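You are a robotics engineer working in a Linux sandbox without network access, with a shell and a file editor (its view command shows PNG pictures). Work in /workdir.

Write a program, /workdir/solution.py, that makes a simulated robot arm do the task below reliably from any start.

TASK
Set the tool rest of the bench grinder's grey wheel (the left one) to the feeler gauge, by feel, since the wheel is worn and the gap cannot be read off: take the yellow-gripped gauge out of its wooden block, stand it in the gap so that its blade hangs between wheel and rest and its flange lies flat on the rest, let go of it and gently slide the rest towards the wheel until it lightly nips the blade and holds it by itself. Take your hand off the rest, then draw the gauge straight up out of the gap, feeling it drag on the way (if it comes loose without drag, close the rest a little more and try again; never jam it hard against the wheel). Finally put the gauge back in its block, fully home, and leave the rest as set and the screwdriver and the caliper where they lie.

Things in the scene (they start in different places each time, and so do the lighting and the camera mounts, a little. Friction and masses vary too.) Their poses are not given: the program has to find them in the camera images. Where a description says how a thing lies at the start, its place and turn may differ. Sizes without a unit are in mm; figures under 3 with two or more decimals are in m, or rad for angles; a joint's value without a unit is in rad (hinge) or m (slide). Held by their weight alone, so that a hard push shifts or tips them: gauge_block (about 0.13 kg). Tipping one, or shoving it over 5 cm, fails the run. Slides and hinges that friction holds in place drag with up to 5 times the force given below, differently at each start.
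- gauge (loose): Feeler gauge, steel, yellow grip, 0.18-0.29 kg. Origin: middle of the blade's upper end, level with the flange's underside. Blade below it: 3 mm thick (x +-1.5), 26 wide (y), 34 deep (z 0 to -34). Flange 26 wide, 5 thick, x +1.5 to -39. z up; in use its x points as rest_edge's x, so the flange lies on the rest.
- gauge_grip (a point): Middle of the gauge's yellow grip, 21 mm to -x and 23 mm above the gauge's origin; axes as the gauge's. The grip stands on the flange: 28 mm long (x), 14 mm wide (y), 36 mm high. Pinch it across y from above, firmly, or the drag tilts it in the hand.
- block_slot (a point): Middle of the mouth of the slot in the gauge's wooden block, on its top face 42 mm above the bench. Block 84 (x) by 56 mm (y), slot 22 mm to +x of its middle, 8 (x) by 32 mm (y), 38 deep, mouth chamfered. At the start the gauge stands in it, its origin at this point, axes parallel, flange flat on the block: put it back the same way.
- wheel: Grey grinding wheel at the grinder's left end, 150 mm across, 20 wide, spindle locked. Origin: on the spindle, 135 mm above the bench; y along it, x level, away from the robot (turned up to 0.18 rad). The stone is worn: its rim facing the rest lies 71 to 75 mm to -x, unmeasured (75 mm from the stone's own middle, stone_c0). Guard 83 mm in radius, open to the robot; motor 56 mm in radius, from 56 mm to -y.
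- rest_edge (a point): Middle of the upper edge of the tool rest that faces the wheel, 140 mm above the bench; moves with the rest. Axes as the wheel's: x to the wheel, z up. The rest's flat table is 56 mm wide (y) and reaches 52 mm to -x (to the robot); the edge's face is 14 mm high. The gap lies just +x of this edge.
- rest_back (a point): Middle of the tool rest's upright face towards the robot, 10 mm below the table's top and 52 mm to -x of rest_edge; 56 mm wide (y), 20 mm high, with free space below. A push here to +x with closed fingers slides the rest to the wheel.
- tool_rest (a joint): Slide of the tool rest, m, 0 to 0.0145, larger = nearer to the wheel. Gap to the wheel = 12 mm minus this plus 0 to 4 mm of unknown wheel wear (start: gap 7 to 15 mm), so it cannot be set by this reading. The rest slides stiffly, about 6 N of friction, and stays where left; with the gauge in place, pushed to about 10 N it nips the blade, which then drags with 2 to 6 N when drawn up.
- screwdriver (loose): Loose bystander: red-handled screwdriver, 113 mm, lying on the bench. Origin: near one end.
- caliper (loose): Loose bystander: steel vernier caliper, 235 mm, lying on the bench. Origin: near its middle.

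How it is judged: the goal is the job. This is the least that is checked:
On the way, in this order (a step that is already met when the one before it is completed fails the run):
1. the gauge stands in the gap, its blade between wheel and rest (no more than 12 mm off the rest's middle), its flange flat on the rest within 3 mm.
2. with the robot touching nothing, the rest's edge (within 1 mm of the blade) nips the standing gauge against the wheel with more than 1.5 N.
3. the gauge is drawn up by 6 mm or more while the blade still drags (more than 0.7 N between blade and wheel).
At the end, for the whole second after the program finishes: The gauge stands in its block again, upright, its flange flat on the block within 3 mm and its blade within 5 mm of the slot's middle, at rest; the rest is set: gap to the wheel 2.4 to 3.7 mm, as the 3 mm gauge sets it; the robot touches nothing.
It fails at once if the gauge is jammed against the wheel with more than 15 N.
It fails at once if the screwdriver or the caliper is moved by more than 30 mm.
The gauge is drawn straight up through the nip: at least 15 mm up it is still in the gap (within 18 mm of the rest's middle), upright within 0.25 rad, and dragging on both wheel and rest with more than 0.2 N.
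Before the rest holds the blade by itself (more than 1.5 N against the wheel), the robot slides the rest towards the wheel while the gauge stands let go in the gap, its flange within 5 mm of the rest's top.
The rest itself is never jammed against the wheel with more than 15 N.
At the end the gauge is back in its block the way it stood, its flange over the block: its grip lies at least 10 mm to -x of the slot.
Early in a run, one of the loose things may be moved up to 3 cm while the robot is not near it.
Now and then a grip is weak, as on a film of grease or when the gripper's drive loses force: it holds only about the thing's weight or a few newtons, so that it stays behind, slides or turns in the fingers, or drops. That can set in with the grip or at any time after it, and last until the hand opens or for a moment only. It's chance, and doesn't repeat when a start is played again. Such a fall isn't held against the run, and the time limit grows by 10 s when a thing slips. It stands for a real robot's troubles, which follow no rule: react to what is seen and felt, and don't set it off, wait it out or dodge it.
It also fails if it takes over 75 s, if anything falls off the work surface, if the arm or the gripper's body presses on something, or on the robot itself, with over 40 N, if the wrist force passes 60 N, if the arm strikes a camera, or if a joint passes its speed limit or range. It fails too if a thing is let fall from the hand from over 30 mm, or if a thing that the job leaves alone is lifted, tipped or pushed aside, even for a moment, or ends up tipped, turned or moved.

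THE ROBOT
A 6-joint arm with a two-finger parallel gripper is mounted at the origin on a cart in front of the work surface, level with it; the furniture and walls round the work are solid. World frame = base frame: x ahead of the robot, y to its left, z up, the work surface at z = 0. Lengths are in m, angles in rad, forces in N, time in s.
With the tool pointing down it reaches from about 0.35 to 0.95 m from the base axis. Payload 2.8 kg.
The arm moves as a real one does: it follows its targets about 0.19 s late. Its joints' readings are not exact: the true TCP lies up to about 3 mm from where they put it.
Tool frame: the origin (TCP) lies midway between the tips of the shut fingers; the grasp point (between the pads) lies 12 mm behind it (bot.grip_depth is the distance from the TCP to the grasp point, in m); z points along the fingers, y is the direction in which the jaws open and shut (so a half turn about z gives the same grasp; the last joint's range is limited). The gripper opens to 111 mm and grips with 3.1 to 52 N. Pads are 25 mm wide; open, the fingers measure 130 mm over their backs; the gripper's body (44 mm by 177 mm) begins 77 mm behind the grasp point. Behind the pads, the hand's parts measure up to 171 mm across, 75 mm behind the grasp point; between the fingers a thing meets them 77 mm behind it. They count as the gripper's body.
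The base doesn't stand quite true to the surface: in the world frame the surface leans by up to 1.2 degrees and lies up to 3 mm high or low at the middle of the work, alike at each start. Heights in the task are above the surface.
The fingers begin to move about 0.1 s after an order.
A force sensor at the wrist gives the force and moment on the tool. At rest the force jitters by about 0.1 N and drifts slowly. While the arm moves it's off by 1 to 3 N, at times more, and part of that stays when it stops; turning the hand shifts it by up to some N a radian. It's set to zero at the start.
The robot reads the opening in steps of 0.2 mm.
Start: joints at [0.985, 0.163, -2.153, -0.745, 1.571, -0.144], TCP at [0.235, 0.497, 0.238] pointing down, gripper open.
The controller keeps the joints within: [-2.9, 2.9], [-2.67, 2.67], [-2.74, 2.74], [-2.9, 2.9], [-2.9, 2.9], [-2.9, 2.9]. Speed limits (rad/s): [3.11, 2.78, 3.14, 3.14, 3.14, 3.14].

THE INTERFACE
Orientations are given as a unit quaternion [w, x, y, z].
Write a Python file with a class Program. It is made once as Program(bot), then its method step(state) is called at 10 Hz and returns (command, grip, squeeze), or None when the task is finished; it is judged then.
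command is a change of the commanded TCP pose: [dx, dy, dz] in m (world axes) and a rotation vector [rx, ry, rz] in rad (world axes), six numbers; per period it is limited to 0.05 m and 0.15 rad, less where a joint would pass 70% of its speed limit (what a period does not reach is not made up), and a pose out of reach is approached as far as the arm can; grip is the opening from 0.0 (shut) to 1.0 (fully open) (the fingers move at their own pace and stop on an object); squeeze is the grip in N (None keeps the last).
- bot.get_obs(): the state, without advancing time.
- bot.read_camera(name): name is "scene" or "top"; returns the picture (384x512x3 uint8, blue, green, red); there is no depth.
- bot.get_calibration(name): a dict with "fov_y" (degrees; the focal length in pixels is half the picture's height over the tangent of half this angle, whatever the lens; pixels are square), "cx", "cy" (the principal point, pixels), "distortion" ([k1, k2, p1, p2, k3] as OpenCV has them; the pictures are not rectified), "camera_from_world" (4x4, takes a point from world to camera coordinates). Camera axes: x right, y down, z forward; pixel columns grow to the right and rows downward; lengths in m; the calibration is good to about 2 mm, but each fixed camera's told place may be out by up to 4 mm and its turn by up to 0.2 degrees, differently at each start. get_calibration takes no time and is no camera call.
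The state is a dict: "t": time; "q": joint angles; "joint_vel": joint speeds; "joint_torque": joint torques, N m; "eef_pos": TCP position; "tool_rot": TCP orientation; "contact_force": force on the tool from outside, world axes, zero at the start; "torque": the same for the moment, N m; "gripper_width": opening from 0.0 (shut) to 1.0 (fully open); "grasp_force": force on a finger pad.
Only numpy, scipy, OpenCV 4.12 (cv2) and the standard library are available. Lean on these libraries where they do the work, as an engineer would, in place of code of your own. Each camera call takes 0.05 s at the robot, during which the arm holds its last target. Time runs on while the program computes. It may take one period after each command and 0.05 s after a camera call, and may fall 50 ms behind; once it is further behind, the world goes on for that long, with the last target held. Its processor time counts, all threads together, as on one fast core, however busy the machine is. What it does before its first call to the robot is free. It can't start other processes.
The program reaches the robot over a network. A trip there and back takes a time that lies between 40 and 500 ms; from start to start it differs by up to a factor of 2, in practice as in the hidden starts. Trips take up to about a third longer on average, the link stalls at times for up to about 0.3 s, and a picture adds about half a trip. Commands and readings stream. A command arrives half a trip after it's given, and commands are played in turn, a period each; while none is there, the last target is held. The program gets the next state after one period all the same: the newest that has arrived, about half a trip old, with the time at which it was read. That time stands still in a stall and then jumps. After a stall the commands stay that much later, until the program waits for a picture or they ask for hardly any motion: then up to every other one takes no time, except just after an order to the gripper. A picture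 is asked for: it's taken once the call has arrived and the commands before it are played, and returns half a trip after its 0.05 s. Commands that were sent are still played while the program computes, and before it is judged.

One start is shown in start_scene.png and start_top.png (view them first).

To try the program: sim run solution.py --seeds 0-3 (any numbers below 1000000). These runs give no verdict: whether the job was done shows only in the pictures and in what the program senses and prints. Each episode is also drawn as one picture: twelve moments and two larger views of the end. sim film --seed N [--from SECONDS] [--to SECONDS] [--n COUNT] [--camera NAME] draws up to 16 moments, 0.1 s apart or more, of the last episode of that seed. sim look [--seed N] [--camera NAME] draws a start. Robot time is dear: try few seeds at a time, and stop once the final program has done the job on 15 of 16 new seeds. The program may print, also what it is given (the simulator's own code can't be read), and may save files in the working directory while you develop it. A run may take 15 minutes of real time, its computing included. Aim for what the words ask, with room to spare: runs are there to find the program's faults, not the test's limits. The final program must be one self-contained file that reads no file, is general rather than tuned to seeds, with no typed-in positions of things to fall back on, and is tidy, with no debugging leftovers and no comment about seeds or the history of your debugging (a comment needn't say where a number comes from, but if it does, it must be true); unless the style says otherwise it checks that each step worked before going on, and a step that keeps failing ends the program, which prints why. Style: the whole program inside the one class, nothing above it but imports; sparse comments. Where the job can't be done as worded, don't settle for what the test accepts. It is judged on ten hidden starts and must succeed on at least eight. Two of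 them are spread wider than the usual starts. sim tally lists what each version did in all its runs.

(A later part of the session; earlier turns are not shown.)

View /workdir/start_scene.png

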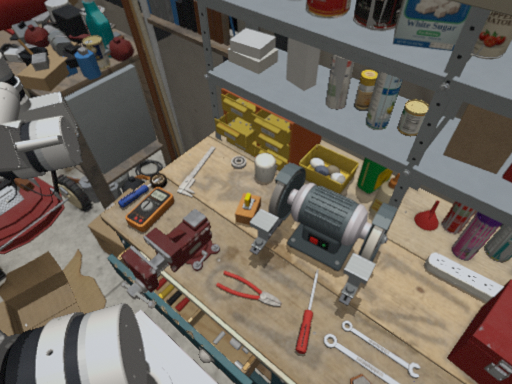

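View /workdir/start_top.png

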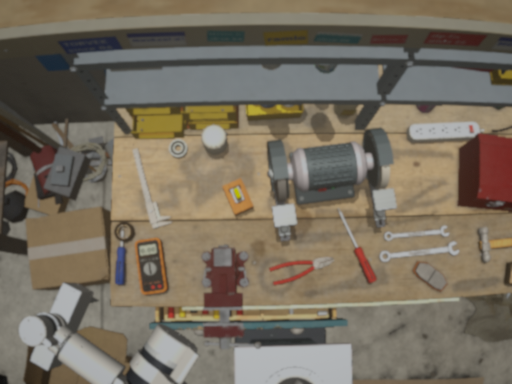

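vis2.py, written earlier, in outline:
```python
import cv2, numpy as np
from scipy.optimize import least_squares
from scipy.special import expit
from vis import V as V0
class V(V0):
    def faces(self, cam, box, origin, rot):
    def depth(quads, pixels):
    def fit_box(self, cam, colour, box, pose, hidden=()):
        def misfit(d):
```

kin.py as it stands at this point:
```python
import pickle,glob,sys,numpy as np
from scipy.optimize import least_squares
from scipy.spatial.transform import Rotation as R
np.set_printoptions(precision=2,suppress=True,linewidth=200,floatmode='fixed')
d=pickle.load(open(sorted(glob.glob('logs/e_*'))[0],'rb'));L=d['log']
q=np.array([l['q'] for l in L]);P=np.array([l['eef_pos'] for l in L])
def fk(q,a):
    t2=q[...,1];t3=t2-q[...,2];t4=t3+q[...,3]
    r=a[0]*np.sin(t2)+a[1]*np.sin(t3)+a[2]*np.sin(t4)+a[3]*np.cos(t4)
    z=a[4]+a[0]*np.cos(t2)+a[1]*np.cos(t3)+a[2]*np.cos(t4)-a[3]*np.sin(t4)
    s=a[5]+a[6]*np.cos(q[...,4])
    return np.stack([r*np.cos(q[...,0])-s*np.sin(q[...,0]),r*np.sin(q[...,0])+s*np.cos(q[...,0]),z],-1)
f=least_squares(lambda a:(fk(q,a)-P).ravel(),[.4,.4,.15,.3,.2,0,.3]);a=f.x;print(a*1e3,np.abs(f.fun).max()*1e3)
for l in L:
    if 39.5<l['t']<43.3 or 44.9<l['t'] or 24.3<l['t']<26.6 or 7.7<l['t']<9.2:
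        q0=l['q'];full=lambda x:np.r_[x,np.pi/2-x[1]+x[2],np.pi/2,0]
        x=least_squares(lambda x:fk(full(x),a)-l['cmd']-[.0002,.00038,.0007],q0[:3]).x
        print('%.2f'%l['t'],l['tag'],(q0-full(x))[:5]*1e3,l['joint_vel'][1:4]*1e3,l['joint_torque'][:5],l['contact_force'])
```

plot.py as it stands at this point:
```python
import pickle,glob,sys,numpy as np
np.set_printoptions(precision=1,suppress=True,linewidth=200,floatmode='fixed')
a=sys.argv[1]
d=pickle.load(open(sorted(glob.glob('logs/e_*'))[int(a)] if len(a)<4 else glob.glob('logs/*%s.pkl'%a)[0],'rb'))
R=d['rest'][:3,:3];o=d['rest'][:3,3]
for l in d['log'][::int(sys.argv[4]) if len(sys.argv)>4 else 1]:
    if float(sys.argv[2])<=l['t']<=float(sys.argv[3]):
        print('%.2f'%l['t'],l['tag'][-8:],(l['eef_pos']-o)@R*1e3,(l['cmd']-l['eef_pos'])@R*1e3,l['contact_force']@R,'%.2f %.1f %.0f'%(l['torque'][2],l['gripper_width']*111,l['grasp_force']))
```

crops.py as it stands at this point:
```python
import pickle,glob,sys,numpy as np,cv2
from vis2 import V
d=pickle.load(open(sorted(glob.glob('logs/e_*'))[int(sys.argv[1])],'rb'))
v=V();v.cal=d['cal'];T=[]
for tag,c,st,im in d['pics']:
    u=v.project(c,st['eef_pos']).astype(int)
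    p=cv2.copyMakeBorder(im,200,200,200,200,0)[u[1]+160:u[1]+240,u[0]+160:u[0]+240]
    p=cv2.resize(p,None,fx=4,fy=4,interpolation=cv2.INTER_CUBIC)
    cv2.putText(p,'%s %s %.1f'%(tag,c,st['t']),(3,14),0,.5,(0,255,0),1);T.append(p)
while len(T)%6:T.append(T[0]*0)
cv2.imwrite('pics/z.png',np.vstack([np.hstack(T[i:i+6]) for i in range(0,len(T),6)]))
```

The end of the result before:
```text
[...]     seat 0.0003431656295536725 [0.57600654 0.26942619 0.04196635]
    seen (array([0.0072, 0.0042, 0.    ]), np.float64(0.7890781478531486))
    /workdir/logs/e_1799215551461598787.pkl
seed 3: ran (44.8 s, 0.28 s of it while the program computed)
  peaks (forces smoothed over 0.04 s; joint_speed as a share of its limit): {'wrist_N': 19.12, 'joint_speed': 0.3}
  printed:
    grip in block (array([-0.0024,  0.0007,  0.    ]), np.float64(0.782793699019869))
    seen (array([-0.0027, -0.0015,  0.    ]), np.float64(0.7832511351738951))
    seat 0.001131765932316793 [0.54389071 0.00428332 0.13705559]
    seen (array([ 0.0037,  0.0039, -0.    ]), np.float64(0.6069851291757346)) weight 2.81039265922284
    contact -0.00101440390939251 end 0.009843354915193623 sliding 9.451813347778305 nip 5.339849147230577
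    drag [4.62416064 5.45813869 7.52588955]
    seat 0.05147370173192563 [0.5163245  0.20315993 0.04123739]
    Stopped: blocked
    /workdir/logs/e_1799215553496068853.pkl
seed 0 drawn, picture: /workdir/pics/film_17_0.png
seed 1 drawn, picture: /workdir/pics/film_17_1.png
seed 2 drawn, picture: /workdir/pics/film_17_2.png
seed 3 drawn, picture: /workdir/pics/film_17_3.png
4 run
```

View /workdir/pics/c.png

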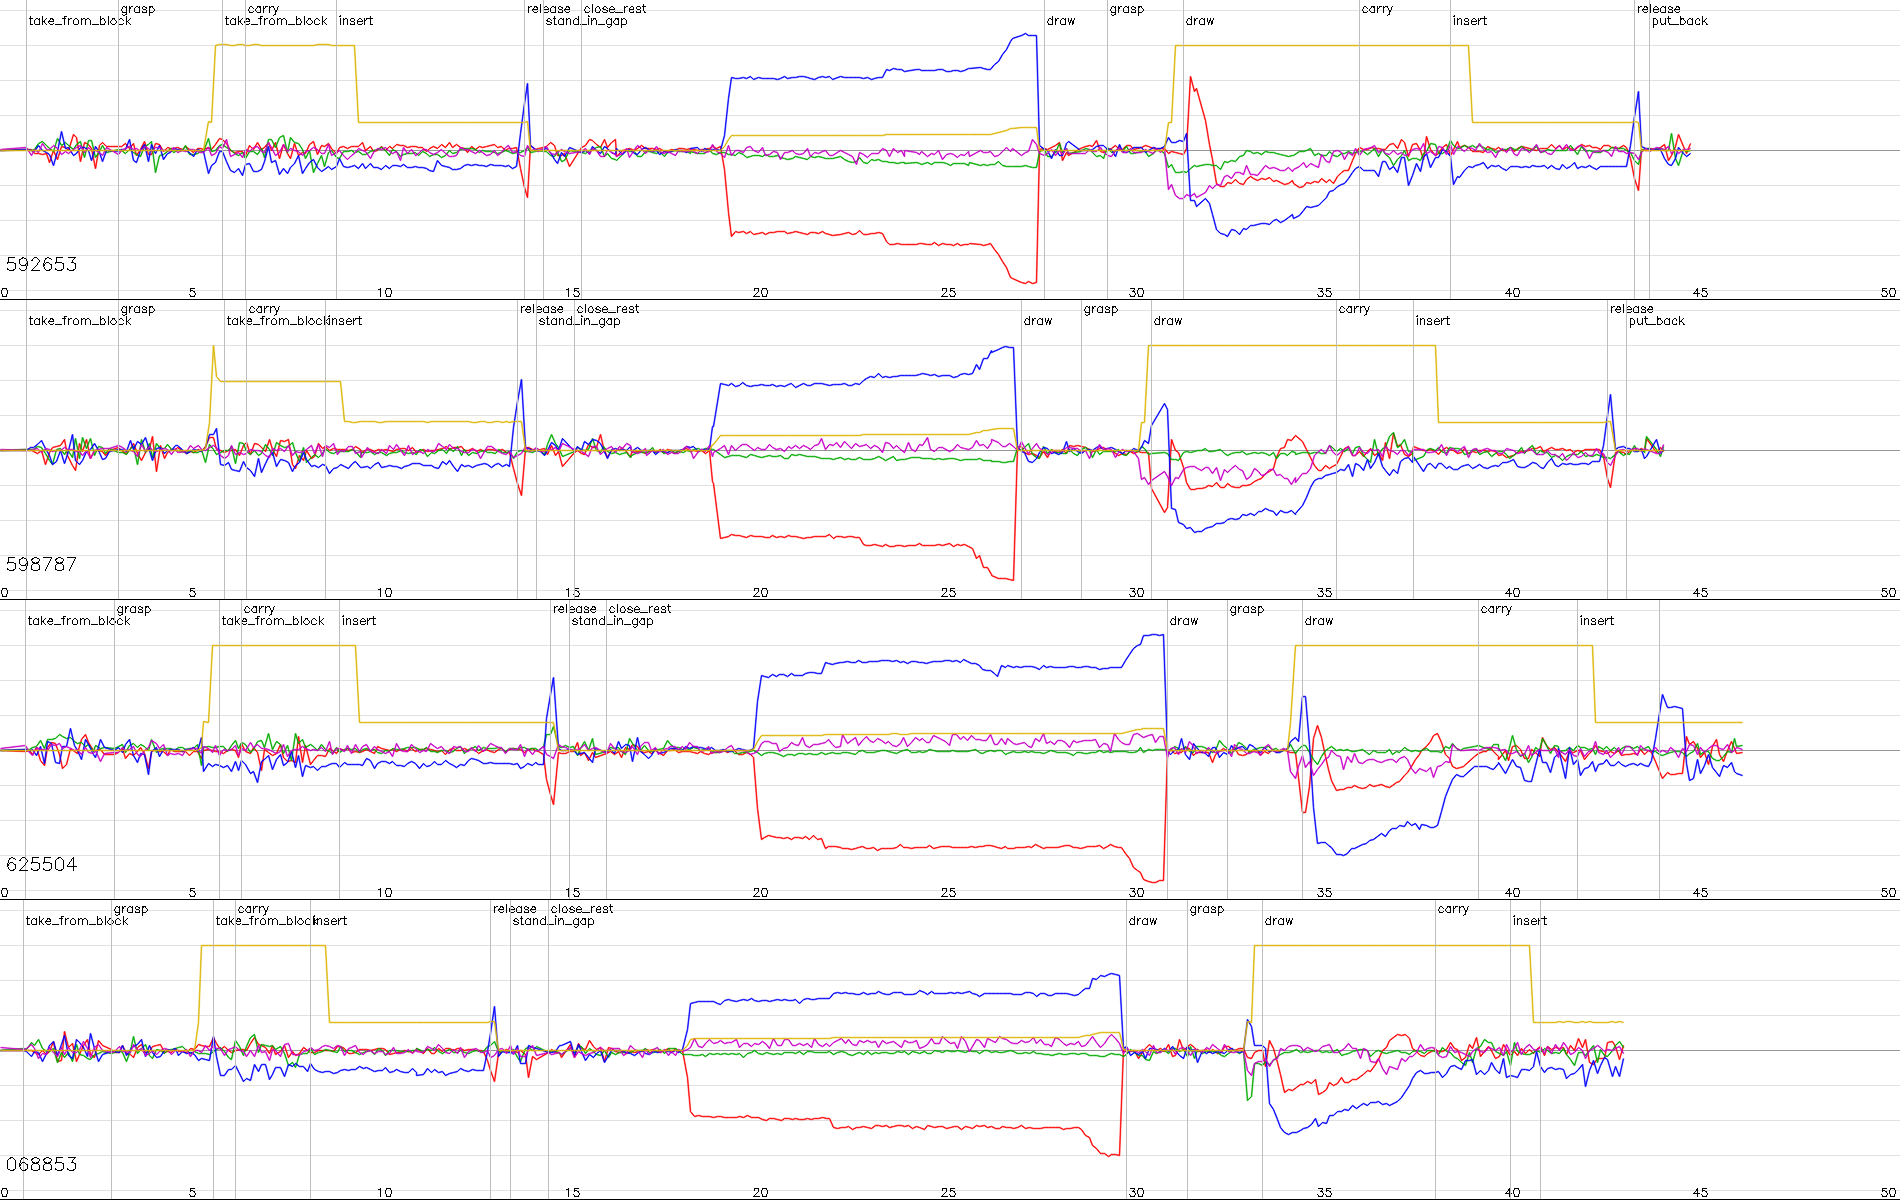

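```bash
cd /workdir; python3 plot.py 592653 29.4 33.2; python3 plot.py 592653 33.3 36.2 3; echo; python3 plot.py 598787 29.2 35.5; echo;  python3 plot.py 625504 42.5 44.5; python3 plot.py 068853 39.5 41.2
cat > crops.py <<'E'
import pickle,glob,sys,numpy as np,cv2
from vis2 import V
rows=[]
for f in (sorted(glob.glob('logs/e_*'))[-int(sys.argv[1]):] if len(sys.argv[1])<4 else [glob.glob('logs/*%s.pkl'%a)[0] for a in sys.argv[1:]]):
    d=pickle.load(open(f,'rb'))
    v=V();v.cal=d['cal'];T=[]
    for tag,c,st,im in d['pics'][2:]:
        P=min((d['rest'],d['block']),key=lambda P:np.linalg.norm((P[:3,3]-st['eef_pos'])[:2]))
        u=v.project(c,(P@[-.02,0,.01,1])[:3]).astype(int)
        p=cv2.resize(im[u[1]-30:u[1]+30,u[0]-30:u[0]+30],None,fx=5,fy=5,interpolation=cv2.INTER_CUBIC)
        cv2.putText(p,'%s %s %.1f'%(f[-10:-4],tag[-14:],st['t']),(3,14),0,.5,(0,255,0),1);T.append(p)
    while len(T)%6:T.append(T[0]*0)
    rows+=[np.hstack(T[i:i+6]) for i in range(0,len(T),6)]
cv2.imwrite('pics/z.png',np.vstack(rows))
E
python3 crops.py 4
```

View /workdir/pics/z.png

```text
29.47 aw/grasp [-29.6   0.4  30.4] [19.7 -0.4 -5.1] [0.1 0.3 0.0] -0.02 50.0 0
29.57 aw/grasp [-18.8   0.4  29.6] [  8.9  -0.4 -10.0] [ 0.2 -0.3  0.0] -0.02 50.0 0
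29.67 aw/grasp [-12.8   0.4  28.6] [  3.0  -0.4 -14.6] [ 0.6 -0.2 -0.9] -0.00 50.0 0
29.77 aw/grasp [-11.5   0.4  26.0] [  1.6  -0.4 -14.3] [0.1 0.5 0.7] 0.01 50.0 0
29.87 aw/grasp [-10.9   0.3  21.7] [  1.0  -0.3 -10.1] [ 0.1 -0.2 -0.2] -0.01 50.0 0
29.96 aw/grasp [-8.8  0.3 18.3] [-1.0 -0.3 -6.1] [ 0.6  0.5 -0.3] -0.01 50.0 0
30.07 aw/grasp [-7.5  0.3 14.8] [-2.3 -0.3 -1.1] [ 0.6 -0.5 -0.1] 0.01 48.0 0
30.15 aw/grasp [-7.7  0.3 13.6] [-2.1 -0.3  1.9] [ 0.0 -0.5  0.3] -0.01 39.6 0
30.15 aw/grasp [-7.7  0.3 13.6] [-2.1 -0.3  3.4] [ 0.0 -0.5  0.3] -0.01 39.6 0
30.37 aw/grasp [-8.9  0.2 12.8] [-0.9 -0.2  4.9] [ 0.4 -0.2  0.4] -0.01 30.1 0
30.47 aw/grasp [-8.7  0.2 13.5] [-1.1 -0.2  4.1] [ 0.7 -0.3 -0.4] 0.00 30.1 0
30.55 aw/grasp [-9.1  0.3 14.9] [-0.8 -0.3  2.8] [ 0.5 -0.9 -0.1] -0.00 30.1 0
30.67 aw/grasp [-9.7  0.3 16.9] [-0.2 -0.3  0.7] [ 0.1 -0.4  0.3] -0.01 30.1 0
30.76 aw/grasp [-9.9  0.2 17.7] [ 0.1 -0.2 -0.1] [ 0.1 -0.0  0.3] 0.00 30.1 0
30.86 aw/grasp [-10.2   0.1  17.8] [ 0.3 -0.1 -0.1] [ 0.2 -0.1  0.2] -0.01 30.1 0
30.96 aw/grasp [-10.3   0.1  17.6] [ 0.5 -0.1  0.0] [ 0.2 -0.5  0.5] 0.01 24.1 0
31.07 aw/grasp [-10.4  -0.1  17.5] [0.6 0.1 0.1] [-0.5 -2.4  1.8] -0.11 13.9 12
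31.17 aw/grasp [-10.4  -0.1  17.5] [0.6 0.1 0.1] [-0.2 -2.0  1.0] -0.10 13.9 12
31.27 aw/grasp [-10.4  -0.1  17.5] [0.6 0.1 0.1] [-0.4 -3.3  1.1] -0.13 13.9 45
31.36 aw/grasp [-10.4  -0.1  17.5] [0.6 0.1 0.1] [-0.5 -3.2  1.3] -0.14 13.9 45
31.47 draw [-10.4  -0.1  17.5] [0.8 0.1 0.4] [-0.7 -3.1  1.2] -0.14 13.9 45
31.56 draw [-10.4  -0.1  17.5] [1.0 0.1 0.7] [ 0.2 -3.2  2.3] -0.13 13.9 45
31.67 draw [-10.6  -0.1  17.5] [1.4 0.1 1.0] [10.5 -2.7 -7.2] -0.13 13.9 45
31.77 draw [-10.5  -0.1  17.6] [1.9 0.1 1.2] [ 8.3 -2.2 -7.2] -0.13 13.9 45
31.82 draw [-10.5  -0.1  17.6] [2.2 0.1 1.5] [ 8.7 -2.4 -8.1] -0.14 13.9 45
31.82 draw [-10.5  -0.1  17.6] [2.5 0.1 1.8] [ 8.7 -2.4 -8.1] -0.14 13.9 45
32.06 draw [-10.4  -0.1  17.7] [2.4 0.1 1.7] [ 4.3 -2.0 -6.9] -0.12 13.9 45
32.17 draw [-10.3  -0.1  17.8] [2.4 0.1 2.0] [ 0.8 -2.1 -7.7] -0.10 13.9 45
32.24 draw [-10.3  -0.1  17.8] [2.4 0.1 2.2] [-1.4 -2.3 -9.2] -0.11 13.9 45
32.37 draw [-10.1  -0.1  18.0] [2.3 0.1 2.4] [ -4.8  -2.2 -11.4] -0.10 13.9 45
32.47 draw [-10.1  -0.0  18.1] [2.1 0.0 2.5] [ -5.2  -2.7 -11.9] -0.10 13.9 45
32.57 draw [-10.1   0.0  18.4] [ 2.0 -0.0  2.6] [ -5.2  -1.6 -12.1] -0.08 13.9 45
32.66 draw [-10.1   0.1  18.7] [ 1.9 -0.1  2.6] [ -4.6  -1.8 -12.3] -0.07 13.9 45
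32.76 draw [-10.2   0.1  19.0] [ 1.8 -0.1  3.2] [ -4.8  -1.6 -11.4] -0.08 13.9 45
32.87 draw [-10.2   0.2  19.4] [ 1.7 -0.2  3.8] [ -4.3  -1.7 -11.4] -0.06 13.9 45
32.96 draw [-10.2   0.2  20.0] [ 1.6 -0.2  4.2] [ -4.8  -0.9 -12.1] -0.07 13.9 45
33.07 draw [-10.2   0.3  21.0] [ 1.5 -0.3  4.2] [ -4.9  -0.8 -11.2] -0.07 13.9 45
33.16 draw [-10.2   0.4  22.0] [ 1.4 -0.4  4.2] [ -4.2  -0.1 -11.4] -0.04 13.9 45
33.44 draw [-10.2   0.5  25.2] [ 1.1 -0.5  4.0] [ -4.4  -0.3 -10.6] -0.07 13.9 45
33.77 draw [-10.3   0.5  28.7] [ 0.9 -0.5  3.6] [ -3.9  -0.3 -10.6] -0.05 13.9 45
34.07 draw [-10.3   0.5  32.0] [ 0.6 -0.5  3.3] [ -4.6  -0.6 -10.3] -0.06 13.9 45
34.37 draw [-10.3   0.5  35.2] [ 0.3 -0.5  3.0] [-4.4 -0.8 -9.3] -0.06 13.9 45
34.66 draw [-10.4   0.6  38.2] [-0.0 -0.6  3.1] [-5.2 -0.2 -8.7] -0.04 13.9 45
34.96 draw [-10.4   0.6  40.4] [-0.3 -0.6  3.9] [-4.6 -0.8 -8.1] -0.04 13.9 45
35.27 draw [-10.5   0.6  43.8] [-0.5 -0.6  3.4] [-4.6 -0.8 -6.7] -0.03 13.9 45
35.57 draw [-10.6   0.7  47.1] [-0.8 -0.7  3.2] [-3.9 -0.9 -5.3] -0.00 13.9 45
35.86 draw [-10.7   0.7  50.2] [-1.0 -0.7  3.1] [-2.9 -0.3 -4.1] -0.01 13.9 45
36.17 ck/carry [-10.8   0.8  53.5] [-0.7 -0.8  5.7] [ 0.4 -0.2 -2.4] -0.02 13.9 45

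29.25 aw/grasp [-7.8 -0.0 16.8] [-2.8  0.0 -4.8] [ 0.1 -0.6  0.5] 0.02 50.0 0
29.36 aw/grasp [-8.6  0.2 13.1] [-1.9 -0.2  0.3] [ 0.3 -0.2  0.1] 0.00 44.2 0
29.46 aw/grasp [-9.4  0.3 12.4] [-1.1 -0.3  2.9] [-0.1 -0.2  0.2] 0.00 33.4 0
29.55 aw/grasp [-9.7  0.3 12.2] [-0.8 -0.3  4.6] [-0.1 -0.2  0.3] 0.00 30.5 0
29.66 aw/grasp [-9.6  0.3 12.6] [-0.9 -0.3  4.8] [-0.6 -0.2  0.1] -0.02 30.1 0
29.76 aw/grasp [-9.9  0.4 14.4] [-0.6 -0.4  3.0] [-0.8  0.1 -0.2] -0.01 30.1 0
29.86 aw/grasp [-10.5   0.5  16.3] [-0.0 -0.5  1.1] [-0.5 -0.7 -0.5] 0.00 30.1 0
29.96 aw/grasp [-10.8   0.5  17.4] [ 0.3 -0.5 -0.0] [-0.6 -0.8 -0.1] -0.00 30.1 0
30.06 aw/grasp [-11.1   0.6  17.3] [ 0.6 -0.6  0.0] [-0.2 -0.1 -0.2] -0.00 30.1 0
30.16 aw/grasp [-11.3   0.4  17.1] [ 0.8 -0.4  0.2] [-0.4 -0.1  0.1] -0.01 30.1 0
30.27 aw/grasp [-11.5   0.4  17.0] [ 1.0 -0.4  0.4] [-0.2 -0.2 -0.1] -0.03 23.2 0
30.36 aw/grasp [-11.5   0.4  17.0] [ 1.0 -0.4  0.4] [-0.4  0.5  0.3] -0.08 13.9 12
30.45 aw/grasp [-11.5   0.5  16.9] [ 1.0 -0.5  0.4] [-0.3  0.2  1.3] -0.08 13.9 12
30.54 aw/grasp [-11.5   0.4  17.0] [ 1.0 -0.4  0.4] [-0.4 -0.6  0.9] -0.10 13.9 45
30.63 aw/grasp [-11.4   0.4  17.0] [ 0.9 -0.4  0.4] [-5.5 -0.5  3.5] -0.09 13.9 45
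30.63 draw [-11.4   0.4  17.0] [ 1.0 -0.4  0.7] [-5.5 -0.5  3.5] -0.09 13.9 45
30.63 draw [-11.4   0.4  17.0] [ 1.0 -0.4  0.7] [-5.5 -0.5  3.5] -0.09 13.9 45
30.96 draw [-11.4   0.4  17.0] [ 1.0 -0.4  0.7] [-8.9 -0.3  6.7] -0.06 13.9 45
31.06 draw [-11.4   0.4  17.0] [ 1.0 -0.4  1.0] [-8.2 -0.4  5.8] -0.08 13.9 45
31.16 draw [-11.5   0.4  17.0] [ 1.0 -0.4  1.3] [ 1.5 -1.4 -8.3] -0.10 13.9 45
31.26 draw [-11.4   0.4  17.1] [ 1.3 -0.4  1.5] [-0.1 -1.4 -8.5] -0.08 13.9 45
31.35 draw [-11.4   0.4  17.2] [ 1.3 -0.4  1.7] [ -0.4  -1.4 -10.4] -0.08 13.9 45
31.47 draw [-11.4   0.4  17.5] [ 1.3 -0.4  1.7] [ -2.4  -0.4 -10.7] -0.06 13.9 45
31.56 draw [-11.3   0.4  17.8] [ 1.2 -0.4  1.6] [ -4.7  -0.2 -11.2] -0.05 13.9 45
31.66 draw [-11.3   0.4  18.1] [ 1.1 -0.4  1.7] [ -5.6  -0.3 -11.1] -0.05 13.9 45
31.76 draw [-11.3   0.4  18.3] [ 1.0 -0.4  1.8] [ -5.6  -0.3 -11.7] -0.05 13.9 45
31.86 draw [-11.3   0.4  18.6] [ 0.8 -0.4  1.7] [ -5.4  -0.0 -11.6] -0.05 13.9 45
31.94 draw [-11.3   0.4  18.9] [ 0.7 -0.4  1.8] [ -5.5  -0.1 -11.6] -0.06 13.9 45
32.06 draw [-11.3   0.4  19.4] [ 0.6 -0.4  1.6] [ -5.3   0.3 -11.2] -0.05 13.9 45
32.15 draw [-11.3   0.4  19.7] [ 0.5 -0.4  2.2] [ -5.1  -0.1 -11.1] -0.05 13.9 45
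32.25 draw [-11.3   0.4  20.1] [ 0.4 -0.4  2.8] [ -5.2  -0.3 -10.9] -0.07 13.9 45
32.36 draw [-11.4   0.5  20.6] [ 0.3 -0.5  3.3] [ -4.6  -0.0 -10.5] -0.05 13.9 45
32.45 draw [-11.4   0.4  21.3] [ 0.2 -0.4  3.6] [ -5.4   0.0 -10.5] -0.09 13.9 45
32.56 draw [-11.4   0.4  22.5] [ 0.1 -0.4  3.5] [ -5.3  -0.5 -10.3] -0.06 13.9 45
32.66 draw [-11.4   0.5  23.6] [ 0.0 -0.5  3.4] [ -4.8  -0.7 -10.0] -0.07 13.9 45
32.75 draw [-11.4   0.5  24.6] [-0.1 -0.5  3.4] [-5.2 -0.6 -9.7] -0.05 13.9 45
32.87 draw [-11.5   0.5  25.8] [-0.1 -0.5  3.2] [-5.4 -0.3 -9.9] -0.05 13.9 45
32.96 draw [-11.5   0.5  26.8] [-0.2 -0.5  3.2] [-5.4 -0.3 -9.8] -0.05 13.9 45
33.04 draw [-11.5   0.6  27.7] [-0.4 -0.6  3.2] [-5.1 -0.2 -9.2] -0.06 13.9 45
33.16 draw [-11.5   0.6  29.0] [-0.5 -0.6  3.0] [-5.1 -0.7 -9.4] -0.08 13.9 45
33.26 draw [-11.5   0.5  30.1] [-0.5 -0.5  2.9] [-4.9 -0.5 -9.0] -0.08 13.9 45
33.36 draw [-11.5   0.6  31.2] [-0.6 -0.6  2.8] [-4.5 -0.3 -9.3] -0.05 13.9 45
33.46 draw [-11.6   0.6  32.2] [-0.7 -0.6  2.8] [-4.3 -0.4 -8.8] -0.06 13.9 45
33.56 draw [-11.6   0.6  33.3] [-0.7 -0.6  2.7] [-4.0 -0.3 -8.8] -0.07 13.9 45
33.66 draw [-11.6   0.6  34.4] [-0.8 -0.6  2.6] [-3.4 -0.5 -8.4] -0.07 13.9 45
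33.76 draw [-11.7   0.6  35.4] [-0.8 -0.6  2.5] [-3.1 -0.8 -8.6] -0.06 13.9 45
33.86 draw [-11.7   0.7  36.5] [-0.8 -0.7  2.5] [-2.7 -0.4 -8.7] -0.06 13.9 45
33.96 draw [-11.7   0.7  37.5] [-0.8 -0.7  2.5] [-1.1 -1.2 -9.3] -0.07 13.9 45
34.06 draw [-11.8   0.7  38.5] [-0.7 -0.7  2.5] [ 0.2 -0.5 -8.7] -0.07 13.9 45
34.17 draw [-11.8   0.7  39.6] [-0.7 -0.7  2.4] [ 0.4 -0.5 -8.9] -0.08 13.9 45
34.25 draw [-11.9   0.7  40.4] [-0.5 -0.7  2.6] [ 1.5 -0.8 -8.9] -0.08 13.9 45
34.35 draw [-11.9   0.7  41.4] [-0.4 -0.7  2.5] [ 1.3 -0.3 -8.6] -0.10 13.9 45
34.45 draw [-11.9   0.8  42.4] [-0.3 -0.8  2.6] [ 2.1 -0.4 -9.2] -0.08 13.9 45
34.47 draw [-12.0   0.8  42.5] [-0.2 -0.8  3.4] [ 2.1 -0.6 -9.1] -0.09 13.9 45
34.65 draw [-12.0   0.9  44.2] [-0.1 -0.9  2.7] [ 1.2 -0.4 -7.9] -0.07 13.9 45
34.75 draw [-11.9   0.9  45.3] [-0.1 -0.9  2.7] [ 0.1 -0.3 -6.7] -0.07 13.9 45
34.86 draw [-11.9   0.9  46.3] [-0.1 -0.9  2.7] [-1.0 -0.5 -5.4] -0.05 13.9 45
34.95 draw [-11.8   0.9  47.2] [-0.1 -0.9  2.8] [-2.2 -0.3 -4.4] -0.02 13.9 45
35.07 draw [-11.8   1.0  48.3] [-0.2 -1.0  2.6] [-3.0 -0.4 -4.1] -0.00 13.9 45
35.16 draw [-11.7   0.9  49.2] [-0.3 -0.9  2.8] [-2.9 -0.5 -4.1] 0.00 13.9 45
35.26 draw [-11.7   1.0  50.2] [-0.4 -1.0  2.8] [-2.2 -0.5 -3.7] -0.01 13.9 45
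35.36 draw [-11.7   0.8  51.2] [-0.4 -0.8  2.8] [-2.7  0.7 -3.5] 0.01 13.9 45
35.45 draw [-11.6   0.4  52.2] [-0.5 -0.4  2.8] [-2.4  0.4 -3.4] -0.00 13.9 45

42.52 k/insert [122.6 271.0 -28.0] [-1.3 -0.4 -7.0] [-0.0  0.5 -2.1] -0.01 13.9 12
42.64 k/insert [122.5 271.1 -29.2] [-1.2 -0.5 -7.8] [-0.2  0.1 -1.9] -0.01 13.9 12
42.73 k/insert [122.0 271.0 -31.7] [-0.8 -0.4 -7.3] [-0.5  0.6 -1.4] -0.00 13.9 12
42.84 k/insert [121.6 270.9 -34.9] [-0.3 -0.3 -6.1] [-0.2 -0.1 -2.3] -0.02 13.9 12
42.94 k/insert [121.5 270.9 -37.2] [-0.3 -0.3 -5.8] [-0.5  0.3 -2.2] -0.01 13.9 12
43.03 k/insert [121.5 270.9 -39.0] [-0.3 -0.3 -4.8] [-0.1 -0.2 -1.7] 0.01 13.9 12
43.13 k/insert [121.5 270.9 -40.8] [-0.3 -0.3 -3.8] [-0.8  0.3 -2.1] -0.01 13.9 12
43.23 k/insert [121.4 270.9 -42.5] [-0.2 -0.3 -2.9] [-0.7  0.6 -2.3] 0.01 13.9 12
43.34 k/insert [121.5 270.9 -43.4] [-0.3 -0.3 -2.8] [-0.6  0.5 -2.1] 0.01 13.9 12
43.43 k/insert [121.5 270.9 -44.1] [-0.3 -0.3 -2.9] [-0.5  0.2 -2.0] -0.00 13.9 12
43.54 k/insert [121.6 270.9 -44.9] [-0.3 -0.3 -2.9] [-0.7  0.5 -2.2] -0.02 13.9 12
43.63 k/insert [121.6 270.9 -45.7] [-0.3 -0.3 -2.9] [ 0.0  0.0 -1.9] 0.01 13.9 12
43.74 k/insert [121.6 270.9 -46.6] [-0.3 -0.3 -2.8] [-0.6  0.2 -2.2] 0.00 13.9 12
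43.84 k/insert [121.5 270.9 -47.5] [-0.3 -0.3 -2.7] [-0.0  0.5 -2.4] -0.00 13.9 12
43.92 k/insert [121.5 270.9 -48.1] [-0.3 -0.3 -2.9] [-0.3 -0.2 -1.6] -0.00 13.9 12
44.04 k/insert [121.8 271.0 -48.7] [-0.5 -0.4 -3.1] [-1.6 -0.2  1.7] 0.01 13.9 12
44.14  [122.0 271.0 -49.2] [-0.7 -0.4 -0.2] [-3.1 -0.6  5.2] -0.01 13.9 12
44.22  [122.1 271.1 -49.5] [-0.9 -0.5  0.1] [-4.1 -0.7  8.0] -0.00 13.9 12
44.34  [122.1 271.1 -49.6] [-0.9 -0.5  0.2] [-3.2 -0.4  6.1] -0.01 13.9 12
44.43  [122.1 271.1 -49.6] [-0.9 -0.5  0.2] [-3.5 -0.4  6.1] 0.01 13.9 12
39.58 ck/carry [-21.9 176.5  83.9] [ -1.3  18.2 -11.5] [ 0.5  1.1 -2.9] 0.01 13.9 45
39.67 ck/carry [-23.1 187.6  82.5] [ -0.1   7.0 -30.4] [-0.0  1.0 -1.8] 0.01 13.9 45
39.77 ck/carry [-21.8 192.4  78.9] [ -1.3   2.2 -54.5] [-1.2 -0.2 -2.8] -0.00 13.9 45
39.88 ck/carry [-17.4 194.3  70.2] [ -5.7   0.4 -73.5] [-1.0 -0.6 -3.3] 0.01 13.9 45
39.98 ck/carry [-17.0 194.8  48.8] [ -6.2  -0.1 -72.4] [ 0.8 -0.8 -1.2] -0.02 13.9 45
40.08 ck/carry [-17.2 194.8  21.8] [ -5.9  -0.1 -52.8] [ 0.0 -0.3 -4.0] 0.02 13.9 45
40.17 k/insert [-18.6 194.6  -4.2] [ -4.6   0.1 -26.8] [-0.9 -2.2 -3.6] -0.01 13.9 45
40.27 k/insert [-20.3 194.3 -21.9] [-2.9  0.4 -9.1] [-0.2  1.1 -3.8] 0.00 13.9 45
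40.37 k/insert [-20.8 194.3 -28.3] [-2.4  0.4 -2.7] [-0.8 -0.3 -3.9] 0.02 13.9 45
40.47 k/insert [-20.7 194.6 -28.4] [-2.5  0.1 -2.6] [ 0.3 -0.5 -2.8] -0.01 13.9 45
40.58 k/insert [-21.1 195.0 -28.2] [-2.0 -0.3 -2.8] [-0.5 -0.7 -2.7] 0.01 13.9 45
40.67 k/insert [-21.6 195.1 -28.3] [-1.6 -0.4 -4.7] [ 0.0 -0.6 -2.9] 0.01 13.9 45
40.77 k/insert [-21.7 195.1 -28.4] [-1.4 -0.4 -6.6] [-0.4 -0.4 -2.4] 0.00 13.9 12
40.88 k/insert [-21.8 195.2 -29.5] [-1.3 -0.5 -7.5] [ 0.0 -0.0 -0.2] -0.00 13.9 12
40.98  [-22.4 195.1 -32.3] [-0.7 -0.4  1.3] [ 0.5 -0.3 -2.3] 0.01 13.9 12
41.08  [-23.0 195.0 -34.9] [-0.1 -0.3  3.9] [-0.8  0.2 -3.2] -0.01 13.9 12
41.17  [-23.1 195.0 -35.1] [-0.1 -0.3  4.1] [ 0.6 -0.1 -2.6] 0.01 13.9 12
```

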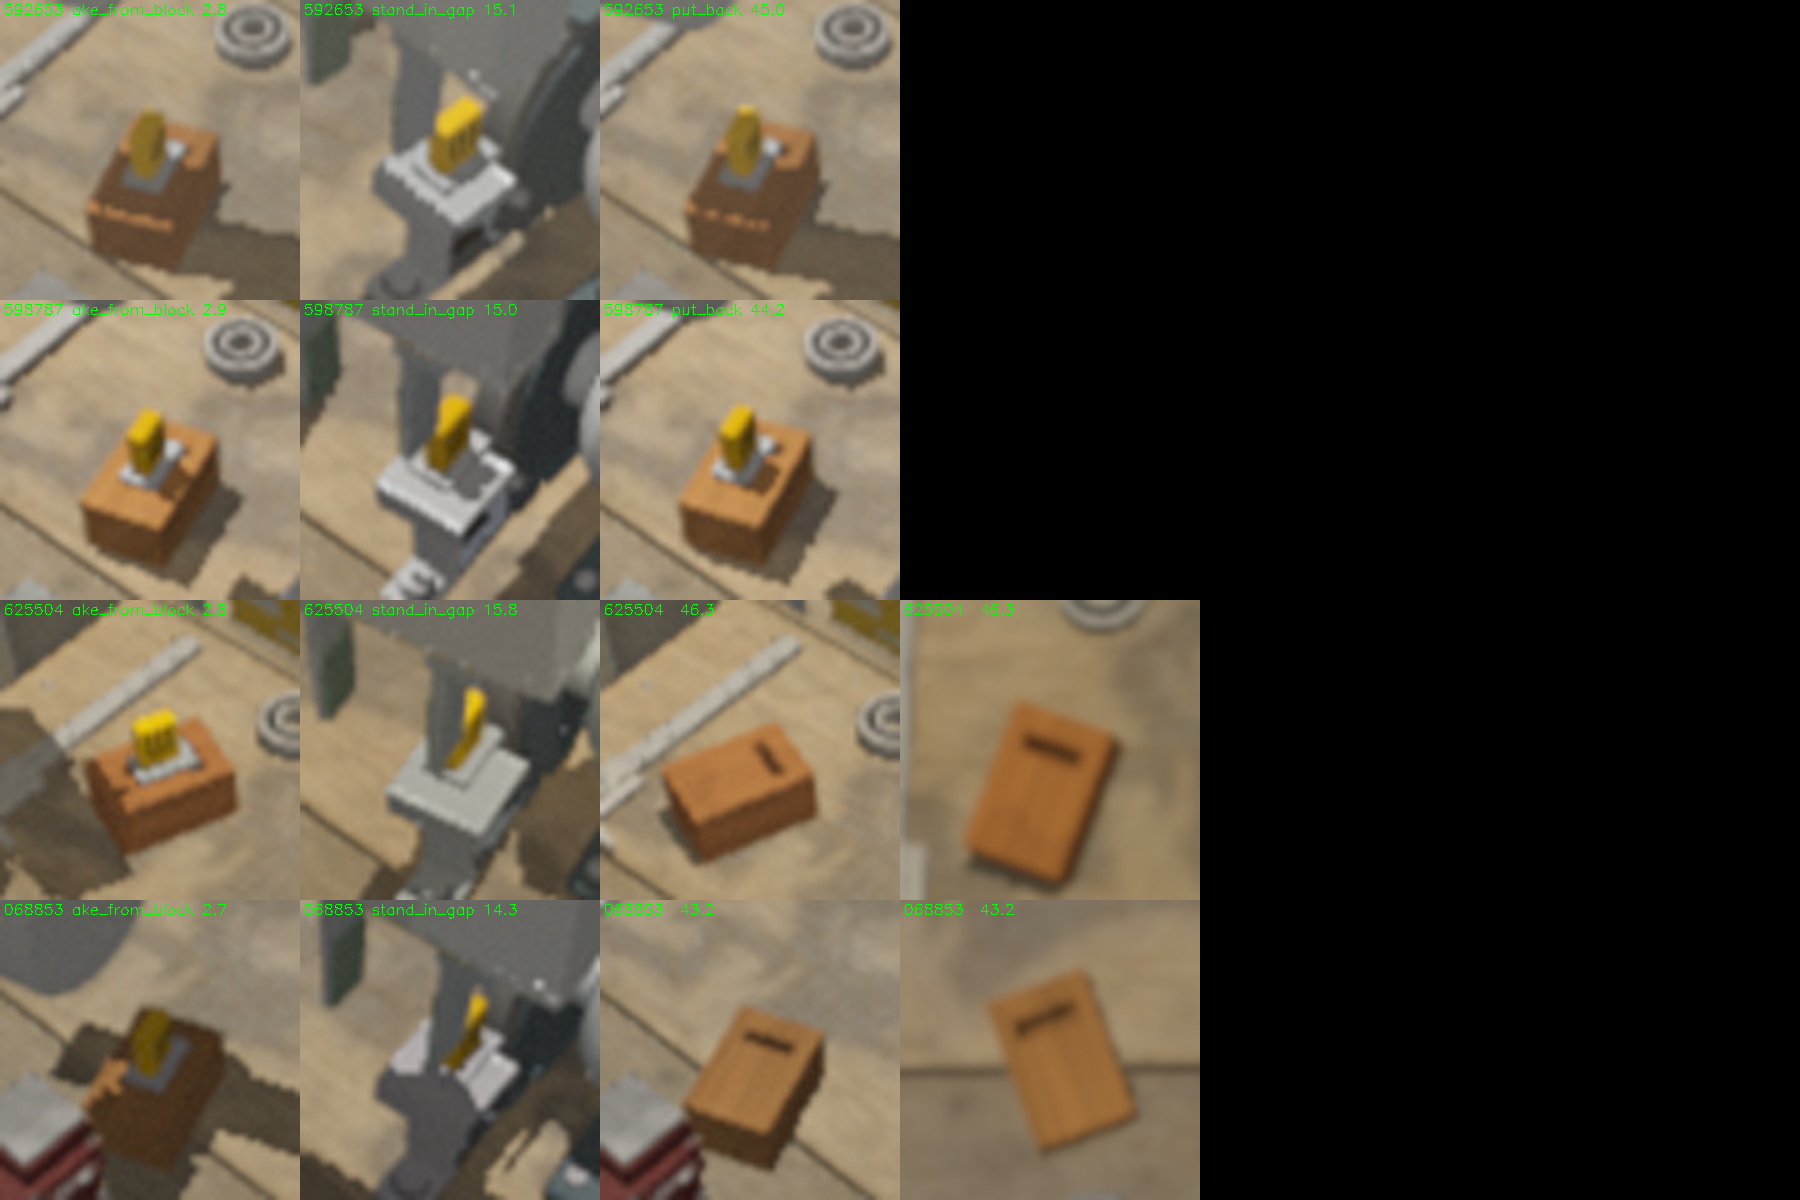

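```bash
cd /workdir; cat > kin.py <<'E'
import pickle,glob,sys,numpy as np
from scipy.optimize import least_squares
from scipy.spatial.transform import Rotation as Ro
np.set_printoptions(precision=1,suppress=True,linewidth=200,floatmode='fixed')
a=np.array([416.15,350.59,219.18,231.88,297.42,79.14,-231.88])/1e3
def fk(q):
    t2=q[...,1];t3=t2-q[...,2];t4=t3+q[...,3]
    r=a[0]*np.sin(t2)+a[1]*np.sin(t3)+a[2]*np.sin(t4)+a[3]*np.cos(t4)
    z=a[4]+a[0]*np.cos(t2)+a[1]*np.cos(t3)+a[2]*np.cos(t4)-a[3]*np.sin(t4)
    s=a[5]+a[6]*np.cos(q[...,4])
    return np.stack([r*np.cos(q[...,0])-s*np.sin(q[...,0]),r*np.sin(q[...,0])+s*np.cos(q[...,0]),z],-1)
d=pickle.load(open(glob.glob('logs/*%s.pkl'%sys.argv[1])[0],'rb'));L=d['log'];R=d['rest'][:3,:3]
ref=[l for l in L if l['tag'].endswith('insert')][30]['q'];pit=ref[1]-ref[2]+ref[3]
for i,l in enumerate(L):
    if float(sys.argv[2])<l['t']<float(sys.argv[3]) and (l['t']<float(sys.argv[2])+2.2 or i%3==0):
        q0=l['q'];full=lambda x:np.r_[x,pit-x[1]+x[2],ref[4],0]
        x=least_squares(lambda x:fk(full(x))-L[i-3]['cmd'],q0[:3]).x
        print('%.2f'%l['t'],l['tag'][-5:],'err',(full(x)-q0)[:4]*1e3,'pitch %.1f'%((q0[1]-q0[2]+q0[3]-pit)*1e3),'tau',l['joint_torque'][:4],'%.2f %.2f'%tuple(l['joint_torque'][4:]),'F',l['contact_force']@R,'T',l['torque']@R*100)
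E
python3 kin.py 592653 30.4 36.2; echo; python3 kin.py 598787 29.7 35.5
```

```text
30.47 grasp err [-0.2 -7.3 -0.9  7.4] pitch -1.0 tau [-11.6 -59.0   3.5   0.0] -1.09 -0.88 F [ 0.7 -0.3 -0.4] T [-1.2 -2.2  0.1]
30.55 grasp err [-0.3 -7.2  0.2  8.4] pitch -1.0 tau [-11.4 -53.6   5.1  -0.2] -1.12 -0.69 F [ 0.5 -0.9 -0.1] T [-4.6 -1.2 -0.3]
30.67 grasp err [-0.2 -2.4  0.7  3.9] pitch -0.8 tau [-11.1 -45.5   7.4  -0.2] -1.15 -0.57 F [ 0.1 -0.4  0.3] T [-2.3 -2.5 -1.1]
30.76 grasp err [-0.3  0.2  0.7  1.3] pitch -0.7 tau [-10.8 -45.4   8.9  -0.2] -0.87 -0.51 F [ 0.1 -0.0  0.3] T [-0.9 -0.2  0.4]
30.86 grasp err [-0.2  0.8  0.7 -0.2] pitch 0.1 tau [-10.5 -48.6  10.4  -0.2] -0.79 -0.43 F [ 0.2 -0.1  0.2] T [-4.5 -2.0 -0.7]
30.96 grasp err [-0.2  0.8  0.7 -0.9] pitch 0.8 tau [-10.2 -49.2  11.8  -0.2] -0.71 -0.36 F [ 0.2 -0.5  0.5] T [-1.3 -1.1  0.5]
31.07 grasp err [-0.2  0.9  0.7 -1.3] pitch 1.1 tau [ -9.9 -49.9  13.4  -0.1] -0.28 -0.28 F [-0.5 -2.4  1.8] T [-47.1   9.6 -11.4]
31.17 grasp err [-0.2  0.8  0.7 -1.3] pitch 1.2 tau [ -9.6 -50.5  14.9   0.1] -0.14 -0.21 F [-0.2 -2.0  1.0] T [-41.2   8.9 -10.0]
31.27 grasp err [-0.2  0.8  0.7 -1.3] pitch 1.2 tau [ -9.2 -51.2  16.3   0.3] 0.08 -0.14 F [-0.4 -3.3  1.1] T [-69.9  15.4 -13.3]
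31.36 grasp err [-0.2  0.8  0.8 -1.3] pitch 1.2 tau [ -8.9 -51.7  17.6   0.5] 0.29 -0.09 F [-0.5 -3.2  1.3] T [-70.6  14.4 -14.1]
31.47 draw err [-0.2  0.8  0.7 -1.3] pitch 1.2 tau [ -8.5 -52.4  19.2   0.7] 0.54 -0.01 F [-0.7 -3.1  1.2] T [-69.6  13.6 -14.0]
31.56 draw err [-0.2  0.8  0.6 -1.4] pitch 1.2 tau [ -8.2 -53.4  20.8   0.5] 0.75 0.05 F [ 0.2 -3.2  2.3] T [-70.0  -1.4 -12.7]
31.67 draw err [-0.2  1.2  0.6 -2.4] pitch 1.8 tau [ -8.0 -51.8  23.1   0.6] 0.89 0.09 F [10.5 -2.7 -7.2] T [ -59.9 -219.2  -11.0]
31.77 draw err [-0.2  1.0  0.9 -2.6] pitch 2.4 tau [ -8.0 -53.4  22.3   0.1] 0.90 0.09 F [ 8.3 -2.2 -7.2] T [ -51.8 -172.5  -10.8]
31.82 draw err [-0.2  0.7  1.3 -2.1] pitch 2.7 tau [ -8.0 -53.7  22.8  -0.0] 0.90 0.09 F [ 8.7 -2.4 -8.1] T [ -51.5 -178.2  -11.9]
31.82 draw err [-0.2  0.3  2.2 -0.8] pitch 2.7 tau [ -8.0 -53.7  22.8  -0.0] 0.90 0.09 F [ 8.7 -2.4 -8.1] T [ -51.5 -178.2  -11.9]
32.06 draw err [-0.3  0.8  2.1 -3.5] pitch 4.7 tau [ -8.0 -53.7  24.9  -0.8] 0.94 0.09 F [ 4.3 -2.0 -6.9] T [-46.6 -86.8 -11.2]
32.17 draw err [-0.2  0.6  2.3 -3.7] pitch 5.3 tau [ -7.8 -54.9  27.3  -1.8] 1.17 0.16 F [ 0.8 -2.1 -7.7] T [-49.4  -7.9 -10.0]
32.24 draw err [-0.3  0.4  2.7 -3.5] pitch 5.8 tau [ -7.6 -56.1  29.1  -2.6] 1.32 0.20 F [-1.4 -2.3 -9.2] T [-51.6  50.0 -11.5]
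32.37 draw err [-0.2  0.7  1.7 -5.3] pitch 6.4 tau [ -7.3 -58.4  32.0  -3.9] 1.59 0.28 F [ -4.8  -2.2 -11.4] T [-46.7 123.1 -11.3]
32.47 draw err [-0.2  0.6  1.9 -5.5] pitch 6.8 tau [ -7.2 -58.9  32.6  -4.2] 1.54 0.28 F [ -5.2  -2.7 -11.9] T [-56.1 138.0 -11.8]
32.57 draw err [-0.3  0.6  2.0 -5.4] pitch 6.9 tau [ -7.3 -59.0  32.6  -4.2] 1.54 0.28 F [ -5.2  -1.6 -12.1] T [-34.8 136.4  -9.3]
32.87 draw err [-0.3  0.7  1.8 -5.1] pitch 6.3 tau [ -7.3 -59.1  32.1  -3.9] 1.24 0.27 F [ -4.3  -1.7 -11.4] T [-31.8 123.5  -7.8]
33.16 draw err [-0.4  0.7  1.3 -4.7] pitch 5.4 tau [ -7.4 -58.2  32.2  -3.9] 1.02 0.28 F [ -4.2  -0.1 -11.4] T [-11.2 129.2  -5.7]
33.44 draw err [-0.4  0.3  1.0 -3.7] pitch 4.4 tau [ -7.5 -57.6  32.1  -3.8] 0.97 0.26 F [ -4.4  -0.3 -10.6] T [ -5.2 128.8  -8.7]
33.77 draw err [-0.5  1.1  0.7 -4.1] pitch 3.7 tau [ -7.7 -57.1  32.0  -3.6] 0.95 0.25 F [ -3.9  -0.3 -10.6] T [ -5.4 126.9  -6.6]
34.07 draw err [-0.5  1.2  0.3 -3.8] pitch 2.9 tau [ -7.9 -56.8  32.1  -3.6] 0.91 0.24 F [ -4.6  -0.6 -10.3] T [ -5.8 131.0  -7.1]
34.37 draw err [-0.6  1.3 -0.0 -3.4] pitch 2.0 tau [ -8.2 -56.5  32.2  -3.5] 0.86 0.23 F [-4.4 -0.8 -9.3] T [ -7.0 134.7  -7.7]
34.66 draw err [-0.7  0.5 -0.0 -1.5] pitch 1.0 tau [ -8.4 -53.6  32.2  -3.6] 0.82 0.22 F [-5.2 -0.2 -8.7] T [ -6.6 145.5  -5.3]
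34.96 draw err [-0.7 -2.0  0.1  1.4] pitch 0.7 tau [ -8.6 -55.6  31.8  -3.3] 0.79 0.21 F [-4.6 -0.8 -8.1] T [ -5.8 135.8  -5.9]
35.27 draw err [-0.7 -1.5 -0.1  1.7] pitch -0.3 tau [ -8.8 -54.3  31.3  -2.9] 0.79 0.18 F [-4.6 -0.8 -6.7] T [ -6.3 132.6  -4.7]
35.57 draw err [-0.8 -1.5 -0.4  2.1] pitch -1.0 tau [-10.0 -53.2  30.5  -2.5] 0.58 0.13 F [-3.9 -0.9 -5.3] T [ -4.6 122.2  -1.6]
35.86 draw err [-0.9 -1.8 -0.8  2.7] pitch -1.7 tau [-11.5 -52.0  28.9  -1.7] 0.34 0.05 F [-2.9 -0.3 -4.1] T [-1.9 73.7 -1.7]
36.17 carry err [-0.9 -1.4 -0.9  2.8] pitch -2.3 tau [-13.2 -50.3  26.8  -0.7] 0.10 -0.05 F [ 0.4 -0.2 -2.4] T [-1.4 -0.7 -1.7]

29.76 grasp err [-0.9 -4.0 -0.7  3.6] pitch -0.3 tau [ 14.5 -50.2   6.0  -0.2] -1.02 0.69 F [-0.8  0.1 -0.2] T [-0.7 -0.7 -0.8]
29.86 grasp err [-1.0 -1.7  0.6  2.5] pitch -0.3 tau [ 14.3 -40.6   8.9  -0.2] -1.07 0.68 F [-0.5 -0.7 -0.5] T [0.3 0.6 0.1]
29.96 grasp err [-0.9  0.3  1.1  1.2] pitch -0.4 tau [ 14.2 -40.3  11.4  -0.2] -1.13 0.67 F [-0.6 -0.8 -0.1] T [-0.4  1.2 -0.3]
30.06 grasp err [-1.0  1.0  1.0 -0.7] pitch 0.7 tau [ 14.1 -44.3  13.6  -0.2] -1.08 0.65 F [-0.2 -0.1 -0.2] T [ 2.4 -0.7 -0.0]
30.16 grasp err [-1.0  1.0  1.1 -1.5] pitch 1.6 tau [ 13.9 -44.8  15.9  -0.2] -0.84 0.65 F [-0.4 -0.1  0.1] T [-0.1  2.0 -0.5]
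30.27 grasp err [-1.0  1.0  1.2 -2.0] pitch 2.2 tau [ 13.8 -45.5  18.3  -0.2] -0.77 0.63 F [-0.2 -0.2 -0.1] T [-1.0 -0.6 -2.5]
30.36 grasp err [-1.0  1.0  1.0 -2.3] pitch 2.4 tau [ 13.7 -46.1  20.3  -0.2] -0.71 0.62 F [-0.4  0.5  0.3] T [ 1.6  6.4 -8.5]
30.45 grasp err [-1.0  0.9  1.1 -2.3] pitch 2.4 tau [ 13.5 -46.7  22.3  -0.0] -0.65 0.61 F [-0.3  0.2  1.3] T [ 3.4  6.5 -7.9]
30.54 grasp err [-0.9  0.9  1.1 -2.2] pitch 2.3 tau [ 13.4 -47.3  24.3   0.1] -0.58 0.60 F [-0.4 -0.6  0.9] T [-17.8   7.8 -10.0]
30.63 grasp err [-1.0  1.0  0.7 -2.8] pitch 2.5 tau [ 13.3 -48.0  24.5  -0.7] -0.50 0.58 F [-5.5 -0.5  3.5] T [-14.3 101.4  -9.7]
30.63 draw err [-1.0  1.0  0.7 -2.8] pitch 2.5 tau [ 13.3 -48.0  24.5  -0.7] -0.50 0.58 F [-5.5 -0.5  3.5] T [-14.3 101.4  -9.7]
30.63 draw err [-1.0  1.0  0.7 -2.8] pitch 2.5 tau [ 13.3 -48.0  24.5  -0.7] -0.50 0.58 F [-5.5 -0.5  3.5] T [-14.3 101.4  -9.7]
30.96 draw err [-1.0  1.0  0.3 -3.5] pitch 2.9 tau [ 13.3 -48.2  25.0  -0.8] -0.47 0.58 F [-8.9 -0.3  6.7] T [ -7.5 181.5  -8.2]
31.06 draw err [-0.9  0.3  0.9 -2.3] pitch 2.8 tau [ 13.3 -48.9  25.4  -0.5] -0.47 0.58 F [-8.2 -0.4  5.8] T [ -7.3 170.0  -9.5]
31.16 draw err [-0.9  0.6  0.6 -3.4] pitch 3.4 tau [ 13.2 -48.6  25.1  -1.4] -0.44 0.57 F [ 1.5 -1.4 -8.3] T [-30.2 -25.8  -9.8]
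31.26 draw err [-0.9  0.7  0.1 -4.4] pitch 3.7 tau [ 13.1 -51.3  26.4  -2.0] -0.35 0.56 F [-0.1 -1.4 -8.5] T [-26.3   8.3  -7.9]
31.35 draw err [-0.9  0.2  0.0 -4.0] pitch 3.9 tau [ 13.0 -53.0  27.2  -2.4] -0.27 0.55 F [ -0.4  -1.4 -10.4] T [-22.1  14.1  -8.2]
31.47 draw err [-0.9  0.3 -0.0 -4.2] pitch 3.9 tau [ 13.0 -52.3  29.0  -3.1] -0.17 0.54 F [ -2.4  -0.4 -10.7] T [-7.6 69.6 -6.4]
31.56 draw err [-0.9  0.7  0.6 -4.0] pitch 3.9 tau [ 13.0 -52.8  30.3  -3.7] -0.11 0.53 F [ -4.7  -0.2 -11.2] T [ -1.6 115.9  -6.3]
31.66 draw err [-0.9  0.6  0.5 -4.2] pitch 4.1 tau [ 13.0 -53.5  31.2  -4.1] -0.06 0.53 F [ -5.6  -0.3 -11.1] T [ -1.7 143.9  -6.3]
31.76 draw err [-0.9  0.5  0.5 -4.3] pitch 4.3 tau [ 13.0 -53.8  31.2  -4.1] -0.07 0.54 F [ -5.6  -0.3 -11.7] T [ -4.3 143.3  -6.4]
31.86 draw err [-0.9  0.5  0.5 -4.3] pitch 4.2 tau [ 12.9 -53.8  31.2  -4.1] -0.06 0.53 F [ -5.4  -0.0 -11.6] T [ -4.8 140.7  -6.9]
32.15 draw err [-1.0  0.4 -0.0 -3.9] pitch 3.5 tau [ 12.6 -53.1  30.6  -3.8] -0.06 0.49 F [ -5.1  -0.1 -11.1] T [ -5.2 130.0  -6.4]
32.45 draw err [-1.1 -0.4 -0.2 -2.6] pitch 2.7 tau [ 12.0 -54.8  30.7  -3.7] 0.01 0.42 F [ -5.4   0.0 -10.5] T [ -4.1 129.9 -10.2]
32.75 draw err [-1.3 -0.5 -0.4 -1.5] pitch 1.6 tau [ 11.3 -52.6  30.6  -3.5] 0.04 0.35 F [-5.2 -0.6 -9.7] T [ -4.5 130.5  -6.8]
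33.04 draw err [-1.5 -0.6 -0.6 -0.8] pitch 0.8 tau [ 10.1 -52.2  30.6  -3.5] 0.14 0.19 F [-5.1 -0.2 -9.2] T [ -6.2 132.4  -7.2]
33.36 draw err [-1.6 -0.0 -1.1 -1.0] pitch -0.1 tau [  7.5 -51.8  30.5  -3.3] 0.35 -0.13 F [-4.5 -0.3 -9.3] T [ -4.4 122.6  -6.7]
33.66 draw err [-1.7  0.0 -1.4 -0.7] pitch -0.7 tau [  4.1 -51.1  29.8  -2.9] 0.59 -0.55 F [-3.4 -0.5 -8.4] T [-6.3 94.7 -8.0]
33.96 draw err [-1.8 -0.1 -1.6 -0.5] pitch -1.0 tau [  0.3 -50.6  28.7  -2.4] 0.82 -0.73 F [-1.1 -1.2 -9.3] T [-6.3 38.1 -7.6]
34.25 draw err [-1.9 -0.3 -1.4 -0.0] pitch -1.1 tau [ -3.7 -50.0  27.7  -1.8] 1.02 -0.94 F [ 1.5 -0.8 -8.9] T [-3.2 -9.6 -8.1]
34.47 draw err [-2.0 -2.4 -0.2  3.1] pitch -0.9 tau [ -6.8 -49.8  27.3  -1.6] 1.09 -0.72 F [ 2.1 -0.6 -9.1] T [ -9.4 -32.0  -8.8]
34.86 draw err [-2.0  0.2 -0.9 -0.8] pitch -0.4 tau [-12.3 -48.0  27.6  -1.5] 0.91 -0.59 F [-1.0 -0.5 -5.4] T [-3.3 31.4 -5.7]
35.16 draw err [-2.0  0.2 -0.8 -0.9] pitch -0.1 tau [-16.6 -47.4  28.0  -1.6] 0.86 -0.49 F [-2.9 -0.5 -4.1] T [-0.8 70.8 -0.8]
35.45 draw err [-0.9 -0.3 -1.0 -0.5] pitch -0.2 tau [-14.7 -47.0  27.7  -1.4] 0.80 -0.42 F [-2.4  0.4 -3.4] T [ 4.6 57.5 -1.0]
```

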